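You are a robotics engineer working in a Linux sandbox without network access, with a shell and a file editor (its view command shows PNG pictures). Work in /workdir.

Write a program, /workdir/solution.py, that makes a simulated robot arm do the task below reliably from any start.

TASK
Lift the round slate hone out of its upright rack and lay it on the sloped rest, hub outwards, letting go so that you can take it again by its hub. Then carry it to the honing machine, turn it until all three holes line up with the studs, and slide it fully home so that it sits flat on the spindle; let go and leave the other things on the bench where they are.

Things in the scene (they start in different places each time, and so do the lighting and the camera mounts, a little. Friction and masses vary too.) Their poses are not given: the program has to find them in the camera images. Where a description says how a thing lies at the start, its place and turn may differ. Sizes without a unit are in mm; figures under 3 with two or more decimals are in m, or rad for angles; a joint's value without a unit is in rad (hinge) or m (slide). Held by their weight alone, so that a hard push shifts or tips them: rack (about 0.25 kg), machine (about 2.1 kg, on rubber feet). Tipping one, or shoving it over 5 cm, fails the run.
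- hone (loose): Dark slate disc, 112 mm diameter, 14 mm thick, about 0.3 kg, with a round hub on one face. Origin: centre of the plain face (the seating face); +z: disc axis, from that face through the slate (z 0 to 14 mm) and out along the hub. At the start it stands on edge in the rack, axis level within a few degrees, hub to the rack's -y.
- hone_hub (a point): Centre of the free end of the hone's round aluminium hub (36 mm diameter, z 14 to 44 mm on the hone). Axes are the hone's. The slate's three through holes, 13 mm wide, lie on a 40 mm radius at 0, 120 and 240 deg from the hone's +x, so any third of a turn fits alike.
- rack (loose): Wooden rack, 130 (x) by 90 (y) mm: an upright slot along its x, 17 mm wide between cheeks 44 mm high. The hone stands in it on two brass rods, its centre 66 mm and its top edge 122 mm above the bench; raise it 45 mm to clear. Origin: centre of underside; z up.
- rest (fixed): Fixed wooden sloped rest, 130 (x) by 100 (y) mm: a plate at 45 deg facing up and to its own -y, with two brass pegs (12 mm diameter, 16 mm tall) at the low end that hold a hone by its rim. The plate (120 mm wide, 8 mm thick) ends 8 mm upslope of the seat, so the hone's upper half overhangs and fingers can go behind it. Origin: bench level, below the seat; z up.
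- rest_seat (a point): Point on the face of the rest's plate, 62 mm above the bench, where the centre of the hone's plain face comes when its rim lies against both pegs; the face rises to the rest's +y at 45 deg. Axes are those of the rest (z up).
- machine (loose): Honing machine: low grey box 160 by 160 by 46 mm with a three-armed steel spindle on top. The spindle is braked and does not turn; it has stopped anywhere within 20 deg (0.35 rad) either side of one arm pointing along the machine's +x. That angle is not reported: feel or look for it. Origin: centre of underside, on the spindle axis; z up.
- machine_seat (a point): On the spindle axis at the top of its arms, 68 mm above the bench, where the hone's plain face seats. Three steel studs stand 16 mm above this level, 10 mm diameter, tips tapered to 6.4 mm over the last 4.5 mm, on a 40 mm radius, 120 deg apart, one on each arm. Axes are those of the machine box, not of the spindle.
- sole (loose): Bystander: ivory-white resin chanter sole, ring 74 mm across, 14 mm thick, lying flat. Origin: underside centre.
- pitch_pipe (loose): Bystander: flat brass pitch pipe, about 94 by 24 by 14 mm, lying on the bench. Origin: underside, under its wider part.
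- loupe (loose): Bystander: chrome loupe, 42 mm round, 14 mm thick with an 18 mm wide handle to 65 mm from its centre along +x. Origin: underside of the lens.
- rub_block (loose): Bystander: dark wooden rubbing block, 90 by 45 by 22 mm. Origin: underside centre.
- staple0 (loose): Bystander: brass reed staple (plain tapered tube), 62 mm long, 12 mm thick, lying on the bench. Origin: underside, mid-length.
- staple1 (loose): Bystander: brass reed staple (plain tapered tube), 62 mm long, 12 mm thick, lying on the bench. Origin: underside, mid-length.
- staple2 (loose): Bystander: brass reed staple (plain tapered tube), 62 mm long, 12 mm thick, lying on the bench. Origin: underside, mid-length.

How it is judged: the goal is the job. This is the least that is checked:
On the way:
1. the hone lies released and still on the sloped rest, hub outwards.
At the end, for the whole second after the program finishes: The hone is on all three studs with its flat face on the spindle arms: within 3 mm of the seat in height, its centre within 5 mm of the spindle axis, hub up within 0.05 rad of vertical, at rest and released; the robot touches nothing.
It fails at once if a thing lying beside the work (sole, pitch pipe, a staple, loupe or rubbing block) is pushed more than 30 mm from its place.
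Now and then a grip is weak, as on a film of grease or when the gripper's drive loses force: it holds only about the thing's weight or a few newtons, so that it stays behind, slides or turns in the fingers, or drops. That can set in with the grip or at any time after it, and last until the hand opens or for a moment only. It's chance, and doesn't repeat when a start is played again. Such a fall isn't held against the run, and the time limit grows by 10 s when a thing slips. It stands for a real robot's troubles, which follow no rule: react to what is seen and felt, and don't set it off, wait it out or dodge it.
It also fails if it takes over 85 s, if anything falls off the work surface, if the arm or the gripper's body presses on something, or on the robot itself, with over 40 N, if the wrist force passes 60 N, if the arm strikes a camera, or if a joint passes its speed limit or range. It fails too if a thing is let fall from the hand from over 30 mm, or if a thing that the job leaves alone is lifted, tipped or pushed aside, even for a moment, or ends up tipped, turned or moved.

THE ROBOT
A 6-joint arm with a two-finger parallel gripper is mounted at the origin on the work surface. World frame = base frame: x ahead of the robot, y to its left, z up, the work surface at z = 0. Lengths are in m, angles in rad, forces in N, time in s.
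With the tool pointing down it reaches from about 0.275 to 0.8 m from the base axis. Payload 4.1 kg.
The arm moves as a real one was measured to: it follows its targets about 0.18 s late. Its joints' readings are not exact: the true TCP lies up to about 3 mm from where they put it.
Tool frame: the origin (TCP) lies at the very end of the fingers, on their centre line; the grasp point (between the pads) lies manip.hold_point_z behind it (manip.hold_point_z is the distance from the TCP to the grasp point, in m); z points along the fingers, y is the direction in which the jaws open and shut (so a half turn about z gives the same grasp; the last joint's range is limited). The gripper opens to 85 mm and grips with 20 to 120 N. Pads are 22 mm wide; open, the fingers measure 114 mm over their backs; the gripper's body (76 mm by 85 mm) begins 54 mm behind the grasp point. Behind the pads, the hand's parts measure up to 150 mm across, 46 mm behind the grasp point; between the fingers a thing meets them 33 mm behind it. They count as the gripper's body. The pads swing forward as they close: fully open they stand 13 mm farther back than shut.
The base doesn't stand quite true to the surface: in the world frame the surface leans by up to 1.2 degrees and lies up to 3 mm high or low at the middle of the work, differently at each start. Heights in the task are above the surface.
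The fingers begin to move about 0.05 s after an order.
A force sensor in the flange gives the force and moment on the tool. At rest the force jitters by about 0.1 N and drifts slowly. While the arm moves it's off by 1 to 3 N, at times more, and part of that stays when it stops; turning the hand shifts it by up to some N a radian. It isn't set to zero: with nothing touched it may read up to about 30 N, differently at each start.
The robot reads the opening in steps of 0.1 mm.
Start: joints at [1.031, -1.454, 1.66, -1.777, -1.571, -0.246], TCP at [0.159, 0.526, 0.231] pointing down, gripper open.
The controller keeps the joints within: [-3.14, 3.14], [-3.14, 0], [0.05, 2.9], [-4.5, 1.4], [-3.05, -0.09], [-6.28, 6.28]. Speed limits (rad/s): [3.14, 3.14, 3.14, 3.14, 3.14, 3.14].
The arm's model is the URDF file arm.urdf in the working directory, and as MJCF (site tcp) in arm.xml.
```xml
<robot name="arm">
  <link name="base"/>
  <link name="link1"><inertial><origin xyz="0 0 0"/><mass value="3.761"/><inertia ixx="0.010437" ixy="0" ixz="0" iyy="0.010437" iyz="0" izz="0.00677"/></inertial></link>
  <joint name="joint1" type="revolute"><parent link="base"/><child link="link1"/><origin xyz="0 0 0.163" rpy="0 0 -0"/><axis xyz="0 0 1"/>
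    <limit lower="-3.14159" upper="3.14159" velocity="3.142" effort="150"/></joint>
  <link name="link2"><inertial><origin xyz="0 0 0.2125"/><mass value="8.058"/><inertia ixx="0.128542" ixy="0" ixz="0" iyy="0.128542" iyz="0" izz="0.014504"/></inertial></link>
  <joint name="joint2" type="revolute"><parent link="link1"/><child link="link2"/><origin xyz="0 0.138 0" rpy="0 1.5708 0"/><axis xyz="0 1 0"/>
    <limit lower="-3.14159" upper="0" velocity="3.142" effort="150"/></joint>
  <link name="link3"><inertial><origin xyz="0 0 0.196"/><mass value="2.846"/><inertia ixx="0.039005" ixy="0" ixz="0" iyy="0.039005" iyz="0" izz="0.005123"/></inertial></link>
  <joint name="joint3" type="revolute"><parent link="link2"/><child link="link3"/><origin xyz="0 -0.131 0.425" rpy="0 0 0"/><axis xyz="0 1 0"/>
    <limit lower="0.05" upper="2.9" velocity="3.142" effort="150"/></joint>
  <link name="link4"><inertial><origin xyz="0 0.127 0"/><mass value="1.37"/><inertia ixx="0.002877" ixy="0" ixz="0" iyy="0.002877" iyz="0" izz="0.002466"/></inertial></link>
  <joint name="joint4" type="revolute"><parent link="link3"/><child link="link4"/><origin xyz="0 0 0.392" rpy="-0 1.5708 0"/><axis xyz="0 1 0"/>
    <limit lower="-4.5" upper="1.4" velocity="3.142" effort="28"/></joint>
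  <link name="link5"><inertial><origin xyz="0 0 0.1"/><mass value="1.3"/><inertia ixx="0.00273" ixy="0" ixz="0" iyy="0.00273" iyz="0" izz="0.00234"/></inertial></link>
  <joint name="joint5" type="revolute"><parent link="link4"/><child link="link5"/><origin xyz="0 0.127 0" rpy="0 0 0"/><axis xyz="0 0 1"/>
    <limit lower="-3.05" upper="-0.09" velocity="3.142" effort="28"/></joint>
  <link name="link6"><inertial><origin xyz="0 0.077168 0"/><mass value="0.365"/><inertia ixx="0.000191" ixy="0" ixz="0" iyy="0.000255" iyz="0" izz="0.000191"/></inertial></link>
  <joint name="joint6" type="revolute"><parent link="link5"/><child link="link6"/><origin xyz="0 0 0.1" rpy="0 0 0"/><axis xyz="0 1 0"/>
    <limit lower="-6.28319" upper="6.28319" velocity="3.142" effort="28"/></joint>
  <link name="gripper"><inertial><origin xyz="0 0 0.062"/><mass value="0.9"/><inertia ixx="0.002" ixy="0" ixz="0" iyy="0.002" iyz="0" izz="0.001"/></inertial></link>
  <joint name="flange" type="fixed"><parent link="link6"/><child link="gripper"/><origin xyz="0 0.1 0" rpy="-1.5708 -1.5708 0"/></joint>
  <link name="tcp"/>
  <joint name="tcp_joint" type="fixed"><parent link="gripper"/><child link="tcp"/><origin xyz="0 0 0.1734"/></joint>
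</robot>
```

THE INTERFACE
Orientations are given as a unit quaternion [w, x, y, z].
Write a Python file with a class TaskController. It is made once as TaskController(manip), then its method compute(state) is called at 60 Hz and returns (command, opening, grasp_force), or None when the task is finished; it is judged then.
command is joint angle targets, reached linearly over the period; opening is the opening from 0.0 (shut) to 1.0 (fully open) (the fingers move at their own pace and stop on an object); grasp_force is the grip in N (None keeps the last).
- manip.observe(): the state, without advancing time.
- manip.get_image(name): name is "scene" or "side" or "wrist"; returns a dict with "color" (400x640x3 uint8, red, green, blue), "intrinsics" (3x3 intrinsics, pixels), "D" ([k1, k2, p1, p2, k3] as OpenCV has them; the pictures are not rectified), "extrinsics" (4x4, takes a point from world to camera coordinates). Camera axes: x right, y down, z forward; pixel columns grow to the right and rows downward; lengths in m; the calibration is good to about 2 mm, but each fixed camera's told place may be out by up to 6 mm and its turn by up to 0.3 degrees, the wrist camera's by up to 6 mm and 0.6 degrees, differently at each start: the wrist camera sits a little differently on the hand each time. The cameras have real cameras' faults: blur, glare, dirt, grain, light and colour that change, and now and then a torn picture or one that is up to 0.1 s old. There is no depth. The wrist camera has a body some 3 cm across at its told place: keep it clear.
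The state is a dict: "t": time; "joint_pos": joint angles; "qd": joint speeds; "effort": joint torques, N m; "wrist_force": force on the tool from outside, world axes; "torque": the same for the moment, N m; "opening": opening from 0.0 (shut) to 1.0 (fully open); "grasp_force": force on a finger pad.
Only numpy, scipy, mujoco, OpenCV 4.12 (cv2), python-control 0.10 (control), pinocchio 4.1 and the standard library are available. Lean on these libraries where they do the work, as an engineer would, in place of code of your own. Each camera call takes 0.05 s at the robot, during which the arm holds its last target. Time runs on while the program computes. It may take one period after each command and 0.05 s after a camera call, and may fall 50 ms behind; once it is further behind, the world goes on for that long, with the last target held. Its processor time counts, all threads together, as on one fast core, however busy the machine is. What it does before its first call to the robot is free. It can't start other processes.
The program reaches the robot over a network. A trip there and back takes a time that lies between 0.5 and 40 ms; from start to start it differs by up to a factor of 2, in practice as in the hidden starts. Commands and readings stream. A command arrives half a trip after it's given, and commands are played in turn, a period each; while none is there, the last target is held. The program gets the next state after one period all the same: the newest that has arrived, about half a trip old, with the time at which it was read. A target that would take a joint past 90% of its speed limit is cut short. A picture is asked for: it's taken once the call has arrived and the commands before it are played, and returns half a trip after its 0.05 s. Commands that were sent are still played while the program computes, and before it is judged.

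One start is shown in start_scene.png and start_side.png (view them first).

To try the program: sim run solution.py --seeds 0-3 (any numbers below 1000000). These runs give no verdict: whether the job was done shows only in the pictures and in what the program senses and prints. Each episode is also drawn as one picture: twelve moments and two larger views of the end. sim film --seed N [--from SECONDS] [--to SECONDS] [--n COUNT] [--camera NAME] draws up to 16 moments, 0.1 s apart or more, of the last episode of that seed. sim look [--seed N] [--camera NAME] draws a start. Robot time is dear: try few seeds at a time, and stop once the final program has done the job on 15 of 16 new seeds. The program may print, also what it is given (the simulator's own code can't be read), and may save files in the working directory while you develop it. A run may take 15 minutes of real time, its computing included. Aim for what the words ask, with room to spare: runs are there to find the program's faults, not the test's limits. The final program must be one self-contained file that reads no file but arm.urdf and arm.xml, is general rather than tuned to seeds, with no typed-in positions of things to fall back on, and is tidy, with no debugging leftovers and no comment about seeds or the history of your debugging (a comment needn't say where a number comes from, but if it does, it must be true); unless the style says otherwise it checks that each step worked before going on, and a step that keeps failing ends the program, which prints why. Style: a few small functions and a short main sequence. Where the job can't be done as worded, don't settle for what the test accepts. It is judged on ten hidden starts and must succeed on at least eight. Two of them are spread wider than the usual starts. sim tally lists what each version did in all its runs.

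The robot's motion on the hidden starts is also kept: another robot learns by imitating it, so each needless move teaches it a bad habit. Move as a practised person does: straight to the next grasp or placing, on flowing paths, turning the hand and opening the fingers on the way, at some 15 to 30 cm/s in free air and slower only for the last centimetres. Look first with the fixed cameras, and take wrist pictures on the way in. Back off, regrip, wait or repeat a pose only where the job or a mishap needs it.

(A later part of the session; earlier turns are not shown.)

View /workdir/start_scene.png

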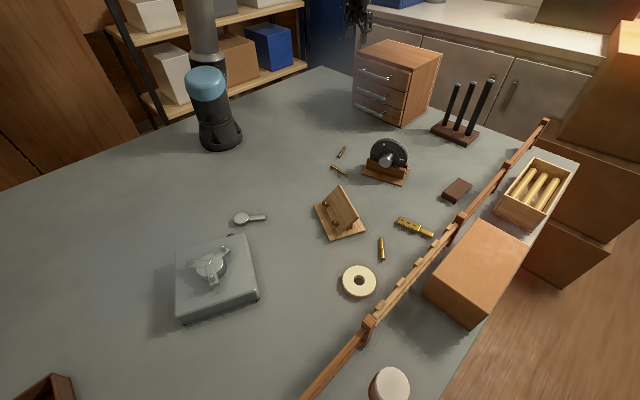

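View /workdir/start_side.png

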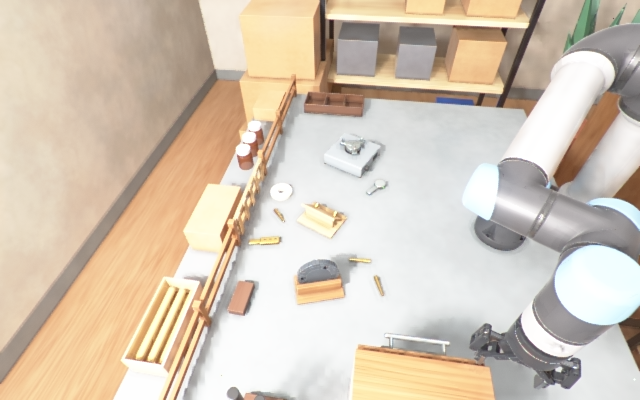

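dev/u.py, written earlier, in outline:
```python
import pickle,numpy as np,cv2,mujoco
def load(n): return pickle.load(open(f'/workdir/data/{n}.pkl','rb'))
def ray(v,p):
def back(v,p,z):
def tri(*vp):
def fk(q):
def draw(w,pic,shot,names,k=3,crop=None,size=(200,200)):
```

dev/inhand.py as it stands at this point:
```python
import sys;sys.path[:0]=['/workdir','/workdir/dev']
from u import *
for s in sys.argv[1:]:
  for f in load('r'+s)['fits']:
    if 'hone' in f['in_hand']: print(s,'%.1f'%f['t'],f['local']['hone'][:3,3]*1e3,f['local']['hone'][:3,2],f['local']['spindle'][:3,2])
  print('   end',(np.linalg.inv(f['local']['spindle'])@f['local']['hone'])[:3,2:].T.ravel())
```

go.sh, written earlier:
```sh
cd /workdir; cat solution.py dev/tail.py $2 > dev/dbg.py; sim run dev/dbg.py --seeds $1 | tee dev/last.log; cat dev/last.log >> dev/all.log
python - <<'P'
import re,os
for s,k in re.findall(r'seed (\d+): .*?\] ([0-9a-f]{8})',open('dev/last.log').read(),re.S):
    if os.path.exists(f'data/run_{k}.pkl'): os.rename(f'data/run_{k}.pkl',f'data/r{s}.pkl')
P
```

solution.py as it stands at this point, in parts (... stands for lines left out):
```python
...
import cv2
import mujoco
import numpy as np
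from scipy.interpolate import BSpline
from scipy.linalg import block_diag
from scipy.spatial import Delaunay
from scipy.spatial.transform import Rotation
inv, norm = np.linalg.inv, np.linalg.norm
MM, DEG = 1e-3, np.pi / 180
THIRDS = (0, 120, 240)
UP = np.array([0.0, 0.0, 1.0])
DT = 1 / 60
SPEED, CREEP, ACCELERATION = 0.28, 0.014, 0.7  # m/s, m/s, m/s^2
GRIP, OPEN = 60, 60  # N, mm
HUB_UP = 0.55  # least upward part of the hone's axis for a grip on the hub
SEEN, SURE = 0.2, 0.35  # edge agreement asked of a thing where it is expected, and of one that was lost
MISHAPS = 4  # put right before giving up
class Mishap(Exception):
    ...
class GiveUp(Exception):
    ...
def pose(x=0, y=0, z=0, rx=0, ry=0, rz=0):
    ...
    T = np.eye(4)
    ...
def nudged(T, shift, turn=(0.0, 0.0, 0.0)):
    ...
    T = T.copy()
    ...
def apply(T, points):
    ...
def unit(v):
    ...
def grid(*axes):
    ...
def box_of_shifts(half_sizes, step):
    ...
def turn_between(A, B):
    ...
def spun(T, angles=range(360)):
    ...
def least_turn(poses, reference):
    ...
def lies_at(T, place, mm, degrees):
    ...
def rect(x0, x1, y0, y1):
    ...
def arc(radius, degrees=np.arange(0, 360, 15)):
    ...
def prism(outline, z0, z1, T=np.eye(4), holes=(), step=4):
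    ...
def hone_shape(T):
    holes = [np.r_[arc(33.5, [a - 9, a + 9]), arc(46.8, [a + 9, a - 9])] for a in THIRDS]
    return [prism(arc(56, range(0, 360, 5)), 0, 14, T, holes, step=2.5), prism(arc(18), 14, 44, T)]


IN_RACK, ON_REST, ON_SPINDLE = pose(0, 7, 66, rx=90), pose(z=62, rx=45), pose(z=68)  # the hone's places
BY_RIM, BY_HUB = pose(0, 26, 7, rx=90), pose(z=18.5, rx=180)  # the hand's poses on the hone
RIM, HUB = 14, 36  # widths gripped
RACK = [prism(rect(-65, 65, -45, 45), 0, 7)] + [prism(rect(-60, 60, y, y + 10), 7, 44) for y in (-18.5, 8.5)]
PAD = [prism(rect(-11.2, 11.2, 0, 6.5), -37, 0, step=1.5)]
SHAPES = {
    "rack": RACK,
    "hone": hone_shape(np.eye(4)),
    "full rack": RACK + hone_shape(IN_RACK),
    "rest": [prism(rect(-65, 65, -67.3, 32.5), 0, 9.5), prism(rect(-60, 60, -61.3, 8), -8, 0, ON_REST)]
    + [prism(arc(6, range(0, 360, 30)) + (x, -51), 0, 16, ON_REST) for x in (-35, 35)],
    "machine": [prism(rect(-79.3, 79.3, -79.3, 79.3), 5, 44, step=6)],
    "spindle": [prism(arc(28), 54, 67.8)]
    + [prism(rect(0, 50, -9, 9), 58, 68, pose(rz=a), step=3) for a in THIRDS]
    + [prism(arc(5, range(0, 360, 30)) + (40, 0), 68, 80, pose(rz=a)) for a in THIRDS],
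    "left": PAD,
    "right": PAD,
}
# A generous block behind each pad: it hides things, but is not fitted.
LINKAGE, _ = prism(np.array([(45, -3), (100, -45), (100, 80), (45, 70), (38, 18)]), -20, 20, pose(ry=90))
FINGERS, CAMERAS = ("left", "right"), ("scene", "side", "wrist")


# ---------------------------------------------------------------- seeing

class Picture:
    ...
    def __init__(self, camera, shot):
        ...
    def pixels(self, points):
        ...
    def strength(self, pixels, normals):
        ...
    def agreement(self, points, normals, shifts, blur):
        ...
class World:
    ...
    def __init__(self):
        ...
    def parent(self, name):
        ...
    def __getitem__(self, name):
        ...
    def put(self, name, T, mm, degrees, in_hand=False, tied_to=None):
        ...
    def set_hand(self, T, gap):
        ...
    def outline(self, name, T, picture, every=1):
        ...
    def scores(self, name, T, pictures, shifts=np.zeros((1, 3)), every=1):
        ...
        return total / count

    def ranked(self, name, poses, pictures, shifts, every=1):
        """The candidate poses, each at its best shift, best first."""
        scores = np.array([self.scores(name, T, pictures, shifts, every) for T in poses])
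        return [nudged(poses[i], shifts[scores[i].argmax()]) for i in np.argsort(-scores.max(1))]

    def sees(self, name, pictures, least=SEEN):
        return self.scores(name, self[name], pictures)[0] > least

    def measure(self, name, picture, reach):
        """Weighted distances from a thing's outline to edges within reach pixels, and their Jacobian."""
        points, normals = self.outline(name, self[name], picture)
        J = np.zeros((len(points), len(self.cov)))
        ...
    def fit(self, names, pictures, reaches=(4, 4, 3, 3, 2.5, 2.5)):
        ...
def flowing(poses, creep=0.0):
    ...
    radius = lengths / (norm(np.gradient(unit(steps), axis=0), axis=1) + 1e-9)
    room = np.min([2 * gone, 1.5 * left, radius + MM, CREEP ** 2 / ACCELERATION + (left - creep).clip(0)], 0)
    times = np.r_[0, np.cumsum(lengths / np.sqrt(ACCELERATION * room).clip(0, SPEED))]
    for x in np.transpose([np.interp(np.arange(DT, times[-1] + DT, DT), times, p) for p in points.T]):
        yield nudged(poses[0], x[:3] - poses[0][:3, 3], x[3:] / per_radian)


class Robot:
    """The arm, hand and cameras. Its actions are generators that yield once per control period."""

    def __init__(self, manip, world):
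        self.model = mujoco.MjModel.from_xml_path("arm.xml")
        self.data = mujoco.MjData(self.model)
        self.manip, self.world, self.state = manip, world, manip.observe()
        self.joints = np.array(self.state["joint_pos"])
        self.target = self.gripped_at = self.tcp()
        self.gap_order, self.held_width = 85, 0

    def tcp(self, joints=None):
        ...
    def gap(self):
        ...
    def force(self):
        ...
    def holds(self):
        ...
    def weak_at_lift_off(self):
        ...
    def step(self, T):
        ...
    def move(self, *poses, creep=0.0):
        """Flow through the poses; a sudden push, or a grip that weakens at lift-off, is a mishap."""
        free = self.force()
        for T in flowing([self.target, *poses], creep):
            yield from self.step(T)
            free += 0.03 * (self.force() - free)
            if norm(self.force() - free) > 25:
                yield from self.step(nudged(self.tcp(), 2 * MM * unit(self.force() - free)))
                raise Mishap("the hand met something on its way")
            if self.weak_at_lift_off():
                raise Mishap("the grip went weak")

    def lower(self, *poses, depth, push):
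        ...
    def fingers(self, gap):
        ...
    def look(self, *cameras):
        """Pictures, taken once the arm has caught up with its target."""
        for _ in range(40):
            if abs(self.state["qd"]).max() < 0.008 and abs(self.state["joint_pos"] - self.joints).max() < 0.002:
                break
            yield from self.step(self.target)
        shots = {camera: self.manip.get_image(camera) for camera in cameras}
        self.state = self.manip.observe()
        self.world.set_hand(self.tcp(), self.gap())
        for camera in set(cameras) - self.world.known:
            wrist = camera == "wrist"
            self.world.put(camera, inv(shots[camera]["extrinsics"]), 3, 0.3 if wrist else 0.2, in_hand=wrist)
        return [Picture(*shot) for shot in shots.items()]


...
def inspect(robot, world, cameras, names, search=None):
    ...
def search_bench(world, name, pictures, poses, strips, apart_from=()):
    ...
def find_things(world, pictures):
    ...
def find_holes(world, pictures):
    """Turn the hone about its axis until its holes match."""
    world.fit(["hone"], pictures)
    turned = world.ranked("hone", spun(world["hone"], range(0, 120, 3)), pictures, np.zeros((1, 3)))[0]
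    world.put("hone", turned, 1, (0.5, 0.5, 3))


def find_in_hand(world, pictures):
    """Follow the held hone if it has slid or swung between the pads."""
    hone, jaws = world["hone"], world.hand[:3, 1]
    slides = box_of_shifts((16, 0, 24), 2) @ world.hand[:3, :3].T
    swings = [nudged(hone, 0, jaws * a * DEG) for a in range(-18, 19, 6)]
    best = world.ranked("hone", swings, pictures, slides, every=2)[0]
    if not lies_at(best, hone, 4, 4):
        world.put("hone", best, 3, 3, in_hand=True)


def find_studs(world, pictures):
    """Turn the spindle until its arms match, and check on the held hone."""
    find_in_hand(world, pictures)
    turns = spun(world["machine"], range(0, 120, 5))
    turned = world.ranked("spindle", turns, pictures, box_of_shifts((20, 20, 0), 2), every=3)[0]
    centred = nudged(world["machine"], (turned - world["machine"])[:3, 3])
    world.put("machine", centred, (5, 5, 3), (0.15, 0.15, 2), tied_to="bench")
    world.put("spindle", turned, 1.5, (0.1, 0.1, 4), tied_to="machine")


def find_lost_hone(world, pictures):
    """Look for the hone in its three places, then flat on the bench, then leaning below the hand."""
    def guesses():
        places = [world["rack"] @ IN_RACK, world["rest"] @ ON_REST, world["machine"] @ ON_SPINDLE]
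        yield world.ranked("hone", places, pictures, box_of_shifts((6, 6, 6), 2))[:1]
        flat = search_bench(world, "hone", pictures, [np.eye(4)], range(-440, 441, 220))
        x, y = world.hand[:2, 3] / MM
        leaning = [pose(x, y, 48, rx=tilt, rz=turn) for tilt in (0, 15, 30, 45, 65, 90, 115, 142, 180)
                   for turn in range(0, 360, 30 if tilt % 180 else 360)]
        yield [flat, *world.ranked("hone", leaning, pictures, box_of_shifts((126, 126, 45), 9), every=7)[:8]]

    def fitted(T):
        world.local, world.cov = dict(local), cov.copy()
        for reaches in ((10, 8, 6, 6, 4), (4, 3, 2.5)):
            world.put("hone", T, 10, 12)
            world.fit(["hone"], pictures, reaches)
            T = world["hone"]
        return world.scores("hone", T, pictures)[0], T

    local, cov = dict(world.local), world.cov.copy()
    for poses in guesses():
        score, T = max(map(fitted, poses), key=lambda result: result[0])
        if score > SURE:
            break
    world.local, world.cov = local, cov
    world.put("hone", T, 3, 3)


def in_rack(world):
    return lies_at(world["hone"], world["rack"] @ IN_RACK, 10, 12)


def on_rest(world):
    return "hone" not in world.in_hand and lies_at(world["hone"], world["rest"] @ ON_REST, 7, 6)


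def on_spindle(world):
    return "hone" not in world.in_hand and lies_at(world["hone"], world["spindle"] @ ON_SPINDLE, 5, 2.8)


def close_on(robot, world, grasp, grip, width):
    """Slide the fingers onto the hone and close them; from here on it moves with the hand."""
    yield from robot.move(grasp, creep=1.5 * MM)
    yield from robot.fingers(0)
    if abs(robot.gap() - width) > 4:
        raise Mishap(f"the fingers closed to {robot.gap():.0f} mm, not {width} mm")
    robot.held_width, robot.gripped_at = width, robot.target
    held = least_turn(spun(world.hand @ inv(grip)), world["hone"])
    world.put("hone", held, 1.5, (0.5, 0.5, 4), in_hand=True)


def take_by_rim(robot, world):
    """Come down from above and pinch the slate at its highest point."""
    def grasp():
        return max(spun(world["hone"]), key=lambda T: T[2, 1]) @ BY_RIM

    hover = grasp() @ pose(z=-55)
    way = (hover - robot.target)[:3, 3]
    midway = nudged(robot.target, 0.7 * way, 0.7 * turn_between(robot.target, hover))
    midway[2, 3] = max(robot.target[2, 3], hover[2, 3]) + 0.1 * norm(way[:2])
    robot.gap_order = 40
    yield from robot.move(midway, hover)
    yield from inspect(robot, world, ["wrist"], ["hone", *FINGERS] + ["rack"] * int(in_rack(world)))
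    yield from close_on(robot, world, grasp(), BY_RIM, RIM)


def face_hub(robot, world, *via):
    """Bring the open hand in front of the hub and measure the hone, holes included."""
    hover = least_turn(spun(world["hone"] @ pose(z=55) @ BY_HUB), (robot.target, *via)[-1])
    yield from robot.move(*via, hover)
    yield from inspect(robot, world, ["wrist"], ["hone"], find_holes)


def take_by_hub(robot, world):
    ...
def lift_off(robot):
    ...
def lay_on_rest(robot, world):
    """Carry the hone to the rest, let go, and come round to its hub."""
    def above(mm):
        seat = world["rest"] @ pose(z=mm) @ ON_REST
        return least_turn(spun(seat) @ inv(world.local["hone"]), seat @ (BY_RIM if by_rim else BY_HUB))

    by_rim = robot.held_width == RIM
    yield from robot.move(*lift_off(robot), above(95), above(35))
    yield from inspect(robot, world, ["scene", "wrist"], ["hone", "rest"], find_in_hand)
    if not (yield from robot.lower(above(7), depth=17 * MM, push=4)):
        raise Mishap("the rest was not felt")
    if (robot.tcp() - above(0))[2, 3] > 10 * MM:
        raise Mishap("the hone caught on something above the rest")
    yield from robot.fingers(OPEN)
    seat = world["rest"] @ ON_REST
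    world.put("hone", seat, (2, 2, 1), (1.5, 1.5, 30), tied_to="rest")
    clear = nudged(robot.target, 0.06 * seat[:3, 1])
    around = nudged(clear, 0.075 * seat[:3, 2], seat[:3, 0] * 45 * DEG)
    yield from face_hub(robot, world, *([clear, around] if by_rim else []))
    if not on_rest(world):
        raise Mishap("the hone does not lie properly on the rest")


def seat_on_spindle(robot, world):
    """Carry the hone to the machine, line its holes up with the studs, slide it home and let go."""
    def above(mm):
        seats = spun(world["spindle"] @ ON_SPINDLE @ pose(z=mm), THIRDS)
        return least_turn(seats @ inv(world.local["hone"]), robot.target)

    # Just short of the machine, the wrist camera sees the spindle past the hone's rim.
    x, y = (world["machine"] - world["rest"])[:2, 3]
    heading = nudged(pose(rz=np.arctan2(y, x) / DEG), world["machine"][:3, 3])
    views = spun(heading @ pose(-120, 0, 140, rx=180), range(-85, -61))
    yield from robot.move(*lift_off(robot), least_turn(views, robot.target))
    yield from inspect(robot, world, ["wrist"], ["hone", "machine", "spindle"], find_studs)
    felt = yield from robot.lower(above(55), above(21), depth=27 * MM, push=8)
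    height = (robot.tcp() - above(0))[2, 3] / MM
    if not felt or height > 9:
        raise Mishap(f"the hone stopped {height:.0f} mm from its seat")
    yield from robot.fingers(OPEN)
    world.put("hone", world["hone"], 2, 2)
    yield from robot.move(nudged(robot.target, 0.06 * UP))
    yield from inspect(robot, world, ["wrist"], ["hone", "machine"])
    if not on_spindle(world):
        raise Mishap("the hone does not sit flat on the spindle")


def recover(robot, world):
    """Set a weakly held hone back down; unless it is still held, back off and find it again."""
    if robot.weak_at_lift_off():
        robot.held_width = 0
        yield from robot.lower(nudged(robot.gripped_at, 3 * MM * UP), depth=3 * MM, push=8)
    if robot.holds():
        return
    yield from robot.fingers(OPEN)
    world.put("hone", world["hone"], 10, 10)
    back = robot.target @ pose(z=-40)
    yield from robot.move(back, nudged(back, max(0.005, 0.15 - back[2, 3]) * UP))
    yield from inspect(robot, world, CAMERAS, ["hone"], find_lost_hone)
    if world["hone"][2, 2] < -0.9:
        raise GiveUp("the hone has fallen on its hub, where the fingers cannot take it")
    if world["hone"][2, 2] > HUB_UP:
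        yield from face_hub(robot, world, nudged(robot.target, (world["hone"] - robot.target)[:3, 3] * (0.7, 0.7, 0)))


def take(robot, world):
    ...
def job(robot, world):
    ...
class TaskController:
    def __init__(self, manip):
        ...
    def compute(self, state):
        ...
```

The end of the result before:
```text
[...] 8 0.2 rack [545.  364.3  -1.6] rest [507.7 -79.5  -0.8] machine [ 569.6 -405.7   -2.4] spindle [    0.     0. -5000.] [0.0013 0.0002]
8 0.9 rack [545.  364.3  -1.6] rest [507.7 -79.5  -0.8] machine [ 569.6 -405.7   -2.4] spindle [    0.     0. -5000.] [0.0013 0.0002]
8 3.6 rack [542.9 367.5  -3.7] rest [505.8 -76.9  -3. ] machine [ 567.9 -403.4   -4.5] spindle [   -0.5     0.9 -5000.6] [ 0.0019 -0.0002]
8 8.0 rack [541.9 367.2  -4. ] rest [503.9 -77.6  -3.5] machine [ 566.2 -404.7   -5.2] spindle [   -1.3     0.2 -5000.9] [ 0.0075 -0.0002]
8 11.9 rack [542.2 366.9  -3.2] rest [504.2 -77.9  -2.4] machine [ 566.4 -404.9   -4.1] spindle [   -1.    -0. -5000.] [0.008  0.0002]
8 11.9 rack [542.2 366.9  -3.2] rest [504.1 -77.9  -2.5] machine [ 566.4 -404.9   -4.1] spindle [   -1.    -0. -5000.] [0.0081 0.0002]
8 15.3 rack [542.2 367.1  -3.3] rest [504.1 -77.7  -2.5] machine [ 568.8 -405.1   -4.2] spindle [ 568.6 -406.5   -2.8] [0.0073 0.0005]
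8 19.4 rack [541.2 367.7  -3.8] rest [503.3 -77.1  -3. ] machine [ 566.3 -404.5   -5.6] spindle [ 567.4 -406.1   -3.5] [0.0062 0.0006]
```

```bash
cd /workdir; cat > dev/ed.py <<'E'
t=open('/workdir/solution.py').read()
def rep(a,b):
    global t
    assert a in t,a
    t=t.replace(a,b);open('/workdir/solution.py','w').write(t)
def span(a,b,new):
    i=t.index(a);rep(t[i:t.index(b,i)],new)
E
cd dev; python - <<'E'
from ed import *
rep('[(45, -3), (100, -45), (100, 80)','[(45, 0), (100, -10), (100, 80)')
rep('rect(-79.3, 79.3, -79.3, 79.3), 5, 44','rect(-78.5, 78.5, -78.5, 78.5), 5, 44')
rep('arc(28), 54','arc(27.7), 54');rep('rect(0, 50, -9, 9)','rect(0, 49.4, -8.9, 8.9)')
rep('SHAPES = {\n','SHAPES = {  # sizes as they appear: rounded edges make the machine and spindle look a little small\n')
span('    best = world.ranked("hone", swings','\n\ndef find_studs','''    best = world.ranked("hone", swings, pictures, slides, every=2)[0]
    stayed, moved = (world.scores("hone", T, pictures, box_of_shifts((2, 2, 2), 1)).max() for T in (hone, best))
    if moved > 1.25 * stayed:
        world.put("hone", best, 3, 3, in_hand=True)
''')
rep('''            yield from self.step(T)
            free += 0.03 * (self.force() - free)
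            if norm(self.force() - free) > 25:
                yield from self.step(nudged(self.tcp(), 2 * MM * unit(self.force() - free)))
''','''            yield from self.step(T)
            force = self.force() - free
            free += 0.03 * force
            if norm(force) > 25 and norm(self.force() - self.untouched) > 15:
                yield from self.step(nudged(self.tcp(), 2 * MM * unit(force)))
''')
rep('self.gap_order, self.held_width = 85, 0','self.gap_order, self.held_width, self.untouched = 85, 0, self.force()')
rep('''        self.state = self.manip.observe()
        self.world''','''        self.state = self.manip.observe()
        self.untouched = self.force()
        self.world''')
rep('ON_SPINDLE, 5, 2.8','ON_SPINDLE, 7, 2.8')
rep('["wrist"], ["hone", "machine"])','["wrist"], ["hone"])')
span('    way = (hover - robot.target)','    yield from inspect','''    robot.gap_order = 40
    yield from robot.move(arch(robot.target, hover), hover)
''')
rep('class Robot:','''def arch(start, end):
    """A pose to round on the way, so that the hand comes down on its goal."""
    way = (end - start)[:3, 3]
    T = nudged(start, 0.6 * way, 0.6 * turn_between(start, end))
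    T[2, 3] = max(start[2, 3], end[2, 3]) + min(0.05, 0.5 * norm(way[:2]))
    return T


class Robot:''')
span('    hover = least_turn(spun(world["hone"] @ pose(z=55)','    yield from inspect','''    start = (robot.target, *via)[-1]
    hover = least_turn(spun(world["hone"] @ BY_HUB @ BACK), start)
    yield from robot.move(*via, arch(start, hover), hover)
''')
rep('grasp() @ pose(z=-55)','grasp() @ BACK')
rep('RIM, HUB = 14','BACK = pose(z=-55)  # from a grasp to where the fingers are clear\nRIM, HUB = 14')
span('    seat = world["rest"] @ ON_REST\n    world.put','    if not on_rest','''    world.put("hone", world["rest"] @ ON_REST, (2, 2, 1), (1.5, 1.5, 30), tied_to="rest")
    yield from face_hub(robot, world, robot.target @ BACK)
''')
span('    back = robot.target @ pose(z=-40)','    yield from inspect','    yield from robot.move(robot.target @ BACK)\n')
span('    if world["hone"][2, 2] > HUB_UP:\n        yield from face','\n\ndef take(','''    if world["hone"][2, 2] > HUB_UP and not on_spindle(world):
        yield from face_hub(robot, world)
''')
rep('robot.move(nudged(robot.target, 0.06 * UP))','robot.move(robot.target @ BACK)')
E
cat > inh.py <<'E'
import sys;sys.path[:0]=['/workdir']
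from u import *
from solution import *
w=World();ims=[]
for s in (1,2,3,4,5,6,7,8):
  F=load(f'r{s}')['fits']
  for f,G in (([f for f in F if f['names']==['hone','rest']][0],BY_RIM),([f for f in F if 'spindle' in f['names']][0],BY_HUB)):
    P=[Picture(*x) for x in f['shots']][0 if G is BY_RIM else -1:];out=[]
    for d in (pose(),pose(z=-6),pose(x=5,z=-15),pose(z=-13)@pose(ry=8)@pose(z=13),pose(z=-20)@pose(ry=-12)@pose(z=13)):
        w.local,w.cov=dict(f['local']),f['pre'][1].copy();w.in_hand,w.hand=set(f['in_hand']),f['hand']
        nom=least_turn(spun(w.hand@inv(G)),w['hone']);w.put('hone',w.hand@d@inv(w.hand)@nom,1.5,(.5,.5,4),in_hand=True)
        b=w['hone'];find_in_hand(w,P);mv=not np.allclose(b,w['hone']);w.fit(['hone'],P)
        out.append('%s %4.1f %4.1f %4.1fd %.2f'%('M' if mv else '-',*(w.local['hone']-inv(G))[[0,2],3]*1e3,np.degrees(np.arccos(min(1,w['hone'][:3,2]@nom[:3,2]))),w.scores('hone',w['hone'],P)[0]))
    print(s,'rim' if G is BY_RIM else 'hub',' | '.join(out))
E
OMP_NUM_THREADS=1 OPENBLAS_NUM_THREADS=1 python inh.py | sort -k2,2 -s
```

```text
Traceback (most recent call last):
  File "/workdir/dev/inh.py", line 12, in <module>
    b=w['hone'];find_in_hand(w,P);mv=not np.allclose(b,w['hone']);w.fit(['hone'],P)
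                ~~~~~~~~~~~~^^^^^
  File "/workdir/solution.py", line 493, in find_in_hand
    best = world.ranked("hone", swings, pictures, slides, every=2)[0]
           ~~~~~~~~~~~~^^^^^^^^^^^^^^^^^^^^^^^^^^^^^^^^^^^^^^^^^^^
  File "/workdir/solution.py", line 271, in ranked
    scores = np.array([self.scores(name, T, pictures, shifts, every) for T in poses])
                       ~~~~~~~~~~~^^^^^^^^^^^^^^^^^^^^^^^^^^^^^^^^^^
  File "/workdir/solution.py", line 261, in scores
    points, normals = self.outline(name, T, picture, every)
                      ~~~~~~~~~~~~^^^^^^^^^^^^^^^^^^^^^^^^^
  File "/workdir/solution.py", line 236, in outline
    at = T if other == name else self[other]
                                 ~~~~^^^^^^^
  File "/workdir/solution.py", line 207, in __getitem__
    return self.parent(name) @ self.local[name]
                               ~~~~~~~~~~^^^^^^
KeyError: 'full rack'
```

```bash
cd /workdir/dev; sed -i 's/(1,2,3,4,5,6,7,8)/(3,4,5,6,7,8)/' inh.py; OMP_NUM_THREADS=1 OPENBLAS_NUM_THREADS=1 python inh.py | sort -k2,2 -s
```

```text
3 hub -  0.3  0.2  0.4d 0.68 | M  0.3  0.2  0.6d 0.68 | M  0.4  0.2  0.5d 0.68 | M  0.4 -0.0  0.8d 0.67 | M -1.4 -5.2 23.1d 0.56
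4 hub -  0.3  0.2  0.4d 0.67 | -  0.5 -0.8  0.6d 0.66 | M  0.5  0.1  0.7d 0.67 | M -0.2  0.6  2.8d 0.63 | M -0.0 -0.6  5.3d 0.58
5 hub -  0.5 -0.1  0.5d 0.56 | -  0.4 -2.7  0.1d 0.54 | M  0.5 -2.5  0.6d 0.54 | M -0.9 -1.3  8.1d 0.46 | M -2.1 -8.6 24.3d 0.42
6 hub -  0.3  0.5  0.3d 0.59 | M  0.3  0.4  0.6d 0.59 | M  0.3  0.4  0.8d 0.60 | M  0.3  0.2  0.8d 0.59 | M -1.1 -3.0 29.2d 0.49
7 hub -  0.3  0.2  0.4d 0.66 | -  0.4 -0.5  0.5d 0.66 | M -0.9 -4.3  5.6d 0.58 | M  0.5 -0.2  1.2d 0.64 | M -1.5 -3.9 23.6d 0.59
8 hub - -0.1 -0.1  0.3d 0.66 | -  0.1 -1.1  0.1d 0.65 | M -0.4 -0.9  4.4d 0.61 | M  0.1  0.2  1.3d 0.62 | M -0.5  0.3  6.0d 0.53
3 rim -  1.2 -1.5  0.2d 0.61 | -  1.4 -3.1  0.4d 0.60 | M  1.4 -2.1  0.4d 0.59 | M  1.3 -2.1  0.4d 0.60 | M  1.4 -2.3  0.5d 0.60
4 rim -  0.7  0.1  0.2d 0.63 | -  1.2 -2.6  0.2d 0.63 | M  0.7  0.7  0.2d 0.64 | -  1.3 -0.2  0.3d 0.60 | M  0.8  0.3  0.3d 0.65
5 rim - -0.1 -0.0  0.4d 0.52 | - -0.1 -4.2  0.4d 0.51 | M -0.1  0.3  0.5d 0.54 | M  0.1  0.2  0.6d 0.53 | M  0.0  0.3  0.6d 0.55
6 rim -  0.0 -0.0  0.4d 0.54 | -  0.1 -2.8  0.2d 0.54 | M -0.2  0.3  0.5d 0.57 | -  3.2 -0.4  0.2d 0.47 | M -0.1  0.3  0.5d 0.59
7 rim -  0.9  0.2  0.1d 0.64 | - -0.5 -2.9  0.1d 0.64 | M  0.5  0.6  0.1d 0.64 | M  0.8  0.5  0.1d 0.64 | M  0.9  0.3  0.1d 0.64
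8 rim -  0.5  0.4  0.2d 0.61 | -  1.1 -2.1  0.1d 0.61 | M  0.3  0.8  0.2d 0.61 | M  0.6  0.2  0.3d 0.61 | M  0.7  0.3  0.4d 0.64
```

```bash
cd /workdir/dev; python - <<'E'
from ed import *
span('def find_in_hand','\n\ndef find_studs','''def best_match(world, pictures, guesses, mm, degrees):
    """Try fitting the hone from each guess; returns the best edge agreement and its pose."""
    local, cov, results = dict(world.local), world.cov.copy(), []
    for T in guesses:
        for reaches in ((10, 8, 6, 4), (4, 3, 2.5)):
            world.put("hone", T, mm, degrees, in_hand="hone" in world.in_hand)
            world.fit(["hone"], pictures, reaches)
            T = world["hone"]
        results.append((world.scores("hone", T, pictures)[0], T))
        world.local, world.cov = dict(local), cov.copy()
    return max(results, key=lambda result: result[0])


def find_in_hand(world, pictures):
    """Follow the held hone if it has slid or swung between the pads."""
    hone, jaws = world["hone"], world.hand[:3, 1]
    slides = box_of_shifts((16, 0, 24), 2) @ world.hand[:3, :3].T
    scores = world.scores("hone", hone, pictures, slides)
    if scores.max() > 1.1 * scores[norm(slides, axis=1) < 3 * MM].max():
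        swings = [nudged(hone, 0, jaws * a * DEG) for a in range(-12, 13, 6)]
        _, moved = best_match(world, pictures, world.ranked("hone", swings, pictures, slides), 4, 2)
        world.put("hone", moved, 2, 1, in_hand=True)
''')
span('    def fitted(T):','\n\ndef in_rack','''    for poses in guesses():
        score, T = best_match(world, pictures, poses, 10, 12)
        if score > SURE:
            break
    world.put("hone", T, 3, 3)
''')
rep('held, 1.5, (0.5, 0.5, 4)','held, 2, (0.7, 0.7, 4)')
rep('''def sees(self, name, pictures, least=SEEN):
        return self.scores(name, self[name], pictures)[0] > least''','''def sees(self, name, pictures):
        return self.scores(name, self[name], pictures)[0] > SEEN''')
E
sed -i 's/1.5,(.5,.5,4)/2,(.7,.7,4)/' inh.py; OMP_NUM_THREADS=1 OPENBLAS_NUM_THREADS=1 python inh.py | sort -k2,2 -s
cat >> tail.py <<'E'
_bm=best_match
def best_match(*a):
    World.fit=_fit;r=_bm(*a);World.fit=_f;print('  best_match %.2f'%r[0],np.round(r[1][:3,3]*1e3),np.round(r[1][:3,2],2));return r
E
cd ..; sh dev/go.sh 3,5,7,9,11,12; python dev/inhand.py 3 5 7 9 11 12 | grep end
```

```text
3 hub -  0.3  0.2  0.4d 0.68 | M  0.3  0.1  0.6d 0.67 | M  0.4  0.1  0.6d 0.67 | -  2.0  1.7  7.9d 0.47 | M  0.3  0.2  0.6d 0.67
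4 hub -  0.4  0.1  0.6d 0.67 | M  0.4  0.1  0.7d 0.66 | M  0.4  0.1  0.7d 0.67 | -  1.6  2.8  7.7d 0.49 | M  0.4  0.1  0.7d 0.67
5 hub -  0.5 -0.1  0.7d 0.56 | M -0.4 -0.3  3.3d 0.60 | M -0.4 -0.3  3.3d 0.60 | -  3.0  2.2  7.8d 0.41 | M -0.4 -0.3  3.3d 0.60
6 hub -  0.3  0.5  0.4d 0.59 | M  0.3  0.4  0.8d 0.60 | M  0.3  0.4  0.8d 0.60 | -  1.7  0.6  8.6d 0.39 | M  0.3  0.4  0.8d 0.60
7 hub -  0.3  0.2  0.6d 0.66 | M  0.4  0.1  0.8d 0.66 | M  0.4  0.1  0.8d 0.66 | -  2.0  0.9  8.2d 0.45 | M  0.4  0.1  0.8d 0.66
8 hub - -0.1 -0.1  0.3d 0.66 | M -0.2  0.4  1.1d 0.66 | M -0.2  0.4  1.1d 0.66 | -  2.3  2.8  8.0d 0.47 | M -0.2  0.3  1.0d 0.66
3 rim -  1.3 -1.8  0.3d 0.61 | M  1.5 -2.5  0.5d 0.60 | M  1.5 -2.5  0.5d 0.60 | M  1.5 -2.5  0.5d 0.60 | M  1.5 -2.5  0.5d 0.60
4 rim -  0.8  0.1  0.3d 0.63 | M  0.9 -0.0  0.4d 0.63 | M  0.9 -0.0  0.4d 0.63 | M  0.9  0.0  0.4d 0.63 | M  0.7  0.2  0.3d 0.65
5 rim - -0.1  0.1  0.4d 0.52 | M  0.3  0.1  0.5d 0.53 | M  0.2  0.2  0.5d 0.53 | M -0.1  0.2  0.5d 0.52 | M  0.0  0.4  0.5d 0.55
6 rim -  0.0  0.0  0.4d 0.54 | M -0.3  0.1  0.5d 0.55 | M -0.3  0.1  0.5d 0.55 | -  2.9 -0.2  0.2d 0.47 | M -0.1  0.5  0.5d 0.58
7 rim -  0.9  0.3  0.1d 0.64 | M  1.0  0.2  0.6d 0.64 | M  1.0  0.3  0.6d 0.64 | M  1.0  0.3  0.5d 0.64 | M  1.0  0.2  0.6d 0.64
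8 rim -  0.6  0.4  0.2d 0.61 | M  0.6  0.5  0.3d 0.62 | M  0.8  0.6  2.0d 0.58 | M  0.6  0.2  0.3d 0.61 | M -0.1  0.6  1.9d 0.63
seed 3: ran (20.69 s, 0.87 s of it while the program computed)
  peaks (forces smoothed over 0.04 s; joint_speed as a share of its limit): {'wrist_N': 20.28, 'joint_speed': 0.51}
  printed:
    0.17 fit rack[-0.6, 3.4, -3.5] hone[-1.8, 2.9, -2.9] rest[-0.7, 0.9, -0.7] machine[-2.7, -2.1, -1.4] cam [-74.7, -10.8, -4856.6] 46cc4b86
    0.80 fit cam [0.0, -1.4, 3.9] 
    3.92 fit hone[0.3, 1.0, -2.6] rack[0.6, 1.3, -2.9] cam [-0.1, -2.0, 3.8] 
    7.53 fit hone[1.2, 0.8, 1.1] rest[-0.3, -2.8, -0.6] cam [-0.3, -2.0, 3.3] 
    8.70 lower True [ 0.1  0.2 -5.8]
    11.40 fit hone[0.7, 0.9, 2.4] cam [-0.3, -2.0, 3.3] 
    11.40 fit hone[0.0, -0.0, 0.0] cam [-0.3, -2.0, 3.3] 
    14.86 fit hone[0.2, -0.4, -0.2] machine[-0.5, 3.3, -2.9] spindle[-0.8, 0.9, -1.9] cam [-0.3, -2.0, 3.3] 
    17.97 lower True [  0.  -0. -20.]
    19.38 fit hone[-0.3, -0.3, -1.3] cam [-0.3, -2.0, 3.3] 
    Done: the hone sits on the spindle.
seed 5: ran (20.32 s, 0.89 s of it while the program computed)
  peaks (forces smoothed over 0.04 s; joint_speed as a share of its limit): {'wrist_N': 16.06, 'joint_speed': 0.47}
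  printed:
    0.14 fit rack[0.5, 0.4, 3.1] hone[0.4, -1.5, 4.2] rest[-0.6, 0.4, -3.7] machine[-2.6, -1.6, -3.5] cam [-74.7, -10.8, -4856.6] aad9f838
    0.83 fit cam [-3.3, -3.0, -0.4] 
    3.48 fit hone[1.9, -0.4, -1.2] rack[1.7, -0.2, -1.1] cam [-3.4, -3.5, -0.4] 
    7.77 fit hone[-0.3, -1.0, -0.7] rest[-1.5, -2.1, -1.4] cam [-3.2, -3.5, -0.6] 
    8.90 lower True [-0.   0.1 -5.9]
    11.58 fit hone[1.9, 2.9, 3.8] cam [-3.1, -3.5, -0.8] 
    11.58 fit hone[0.0, -0.0, 0.0] cam [-3.1, -3.5, -0.8] 
    14.81 fit hone[0.8, -0.0, 0.0] machine[0.6, 0.2, -2.4] spindle[-0.1, -1.2, -1.8] cam [-3.1, -3.5, -0.8] 
    17.66 lower True [  0.1   0.1 -20.1]
    19.01 fit hone[-0.2, -0.1, 0.1] cam [-3.1, -3.5, -0.8] 
    Done: the hone sits on the spindle.
seed 7: ran (25.11 s, 1.18 s of it while the program computed)
  peaks (forces smoothed over 0.04 s; joint_speed as a share of its limit): {'wrist_N': 19.49, 'joint_speed': 0.46}
  printed:
    0.17 fit rack[0.1, 0.2, 2.3] hone[-0.3, -1.3, 3.7] rest[0.5, 0.8, -1.3] machine[-2.6, -1.2, -4.4] cam [-74.7, -10.8, -4856.6] b0e36a54
    0.84 fit cam [0.4, -0.3, 2.6] 
    3.83 fit hone[1.8, -3.4, 0.8] rack[2.0, -2.9, 0.7] cam [0.3, -0.4, 2.8] 
    7.83 fit hone[0.2, -0.5, -0.7] rest[-1.2, -1.6, -0.9] cam [-0.1, -0.2, 2.4] 
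    8.93 lower True [-0.   0.2 -5.6]
    11.64 fit hone[0.5, 1.5, 1.9] cam [-0.1, -0.2, 2.3] 
    11.64 fit hone[0.0, -0.0, 0.0] cam [-0.1, -0.2, 2.3] 
    Mishap at 13.0 s: the grip went weak.
    13.50 lower True [ 0.4 -0.7  0.5]
      best_match 0.54 [635. -19.  63.] [ 0.15 -0.69  0.7 ]
    15.07 fit hone[-0.1, 0.1, -0.1] cam [-0.0, -0.2, 2.1] 
    15.86 fit hone[-0.1, 0.1, -0.1] cam [-0.0, -0.1, 2.1] 
    15.86 fit hone[-0.1, 0.2, -0.2] cam [-0.1, -0.1, 2.0] 
    19.23 fit hone[0.2, -0.3, -0.1] machine[2.5, 1.3, 1.6] spindle[1.3, 0.7, 0.6] cam [0.0, -0.1, 2.1] 
    22.35 lower True [ -0.    0.  -21.7]
    23.73 fit hone[-0.5, -0.4, -1.0] cam [0.0, -0.1, 2.1] 
    Done: the hone sits on the spindle.
seed 9: ran (21.14 s, 0.95 s of it while the program computed)
  peaks (forces smoothed over 0.04 s; joint_speed as a share of its limit): {'wrist_N': 20.4, 'joint_speed': 0.47}
  printed:
    0.17 fit rack[-1.2, -1.0, -5.4] hone[-0.8, -0.8, -4.7] rest[-0.1, -1.9, -3.0] machine[0.0, -0.8, -1.1] cam [-74.7, -10.8, -4856.6] b41e5ab0
    0.81 fit cam [0.3, -3.6, 3.2] 
    3.77 fit hone[4.4, -5.0, -1.4] rack[4.4, -4.6, -1.5] cam [0.3, -4.1, 3.4] 
    7.78 fit hone[-0.4, -0.8, -1.0] rest[-1.5, 0.5, 0.7] cam [0.2, -3.6, 3.3] 
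    8.93 lower True [-0.1  0.  -5.8]
    11.65 fit hone[1.8, 1.5, 3.0] cam [0.2, -3.6, 3.3] 
    11.65 fit hone[0.1, -0.2, 0.1] cam [0.2, -3.6, 3.3] 
    15.46 fit hone[-0.0, -0.5, -0.6] machine[1.6, 2.6, 0.1] spindle[0.7, 0.9, 1.2] cam [0.3, -3.7, 3.4] 
    18.40 lower True [  0.    0.1 -21.8]
    19.77 fit hone[-0.8, 0.1, -1.0] cam [0.3, -3.7, 3.3] 
    Done: the hone sits on the spindle.
seed 11: ran (20.36 s, 0.82 s of it while the program computed)
  peaks (forces smoothed over 0.04 s; joint_speed as a share of its limit): {'wrist_N': 18.73, 'joint_speed': 0.46}
  printed:
    0.15 fit rack[-1.7, 6.6, -2.7] hone[-2.1, 6.7, -1.6] rest[-1.0, 2.0, -1.8] machine[-1.6, -2.0, 1.2] cam [-74.7, -10.8, -4856.6] a9f9a0e2
    0.74 fit cam [4.7, -2.1, -0.4] 
    3.12 fit hone[0.4, 6.1, -5.3] rack[0.3, 6.1, -5.3] cam [4.8, -2.6, -0.4] 
    7.61 fit hone[0.7, -0.5, -0.3] rest[0.5, -2.9, 2.6] cam [4.5, -2.5, -0.8] 
    8.78 lower True [ 0.1  0.3 -6.7]
    11.44 fit hone[0.8, 0.2, 1.0] cam [4.5, -2.5, -0.8] 
    11.44 fit hone[0.0, -0.1, 0.0] cam [4.5, -2.5, -0.8] 
    14.68 fit hone[0.4, -0.1, 0.1] machine[1.2, 1.0, 1.5] spindle[1.3, 0.5, 0.6] cam [4.7, -2.4, -0.7] 
    17.68 lower True [  0.   -0.  -21.8]
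    19.04 fit hone[-0.7, -0.7, -1.6] cam [4.7, -2.4, -0.8] 
    Done: the hone sits on the spindle.
seed 12: ran (19.99 s, 0.96 s of it while the program computed)
  peaks (forces smoothed over 0.04 s; joint_speed as a share of its limit): {'wrist_N': 12.62, 'joint_speed': 0.47}
  printed:
    0.15 fit rack[-3.7, 1.5, -4.3] hone[-3.9, 1.2, -4.0] rest[0.2, 0.7, -3.6] machine[-4.0, -1.2, -1.8] cam [-74.7, -10.8, -4856.6] 50253646
    0.82 fit cam [-1.6, -1.2, 5.7] 
    3.12 fit hone[-3.0, 7.7, -1.0] rack[-3.0, 7.4, -1.3] cam [-1.5, -1.7, 5.5] 
    7.38 fit hone[-0.7, 1.4, 2.4] rest[0.8, -5.2, 7.6] cam [-1.5, -2.0, 5.4] 
    8.52 lower True [-0.2  0.4 -6.3]
    11.18 fit hone[1.1, -1.3, -1.5] cam [-1.5, -2.0, 5.4] 
    11.18 fit hone[0.0, -0.0, -0.0] cam [-1.5, -2.0, 5.4] 
    14.48 fit hone[0.6, -0.2, 0.0] machine[1.9, 1.6, -1.9] spindle[0.2, 0.7, -1.1] cam [-1.5, -2.0, 5.4] 
    17.32 lower True [ -0.   -0.  -20.6]
    18.68 fit hone[-0.4, 0.1, -0.9] cam [-1.5, -2.0, 5.4] 
    Done: the hone sits on the spindle.
seed 3 drawn, picture: /workdir/pics/film_45_3.png
seed 5 drawn, picture: /workdir/pics/film_45_5.png
seed 7 drawn, picture: /workdir/pics/film_45_7.png
seed 9 drawn, picture: /workdir/pics/film_45_9.png
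seed 11 drawn, picture: /workdir/pics/film_45_11.png
seed 12 drawn, picture: /workdir/pics/film_45_12.png
6 run
   end [-0.0043 -0.0032  1.      0.0003  0.0006  0.0674]
   end [-0.0154  0.0029  0.9999 -0.0001  0.0004  0.0687]
   end [ 0.0023  0.0086  1.     -0.0007 -0.0002  0.066 ]
   end [-0.0262 -0.021   0.9994  0.0006  0.0003  0.0659]
   end [ 0.0157  0.0061  0.9999 -0.0011 -0.0002  0.0653]
   end [ 0.0161 -0.0116  0.9998 -0.0006  0.0002  0.0672]
```

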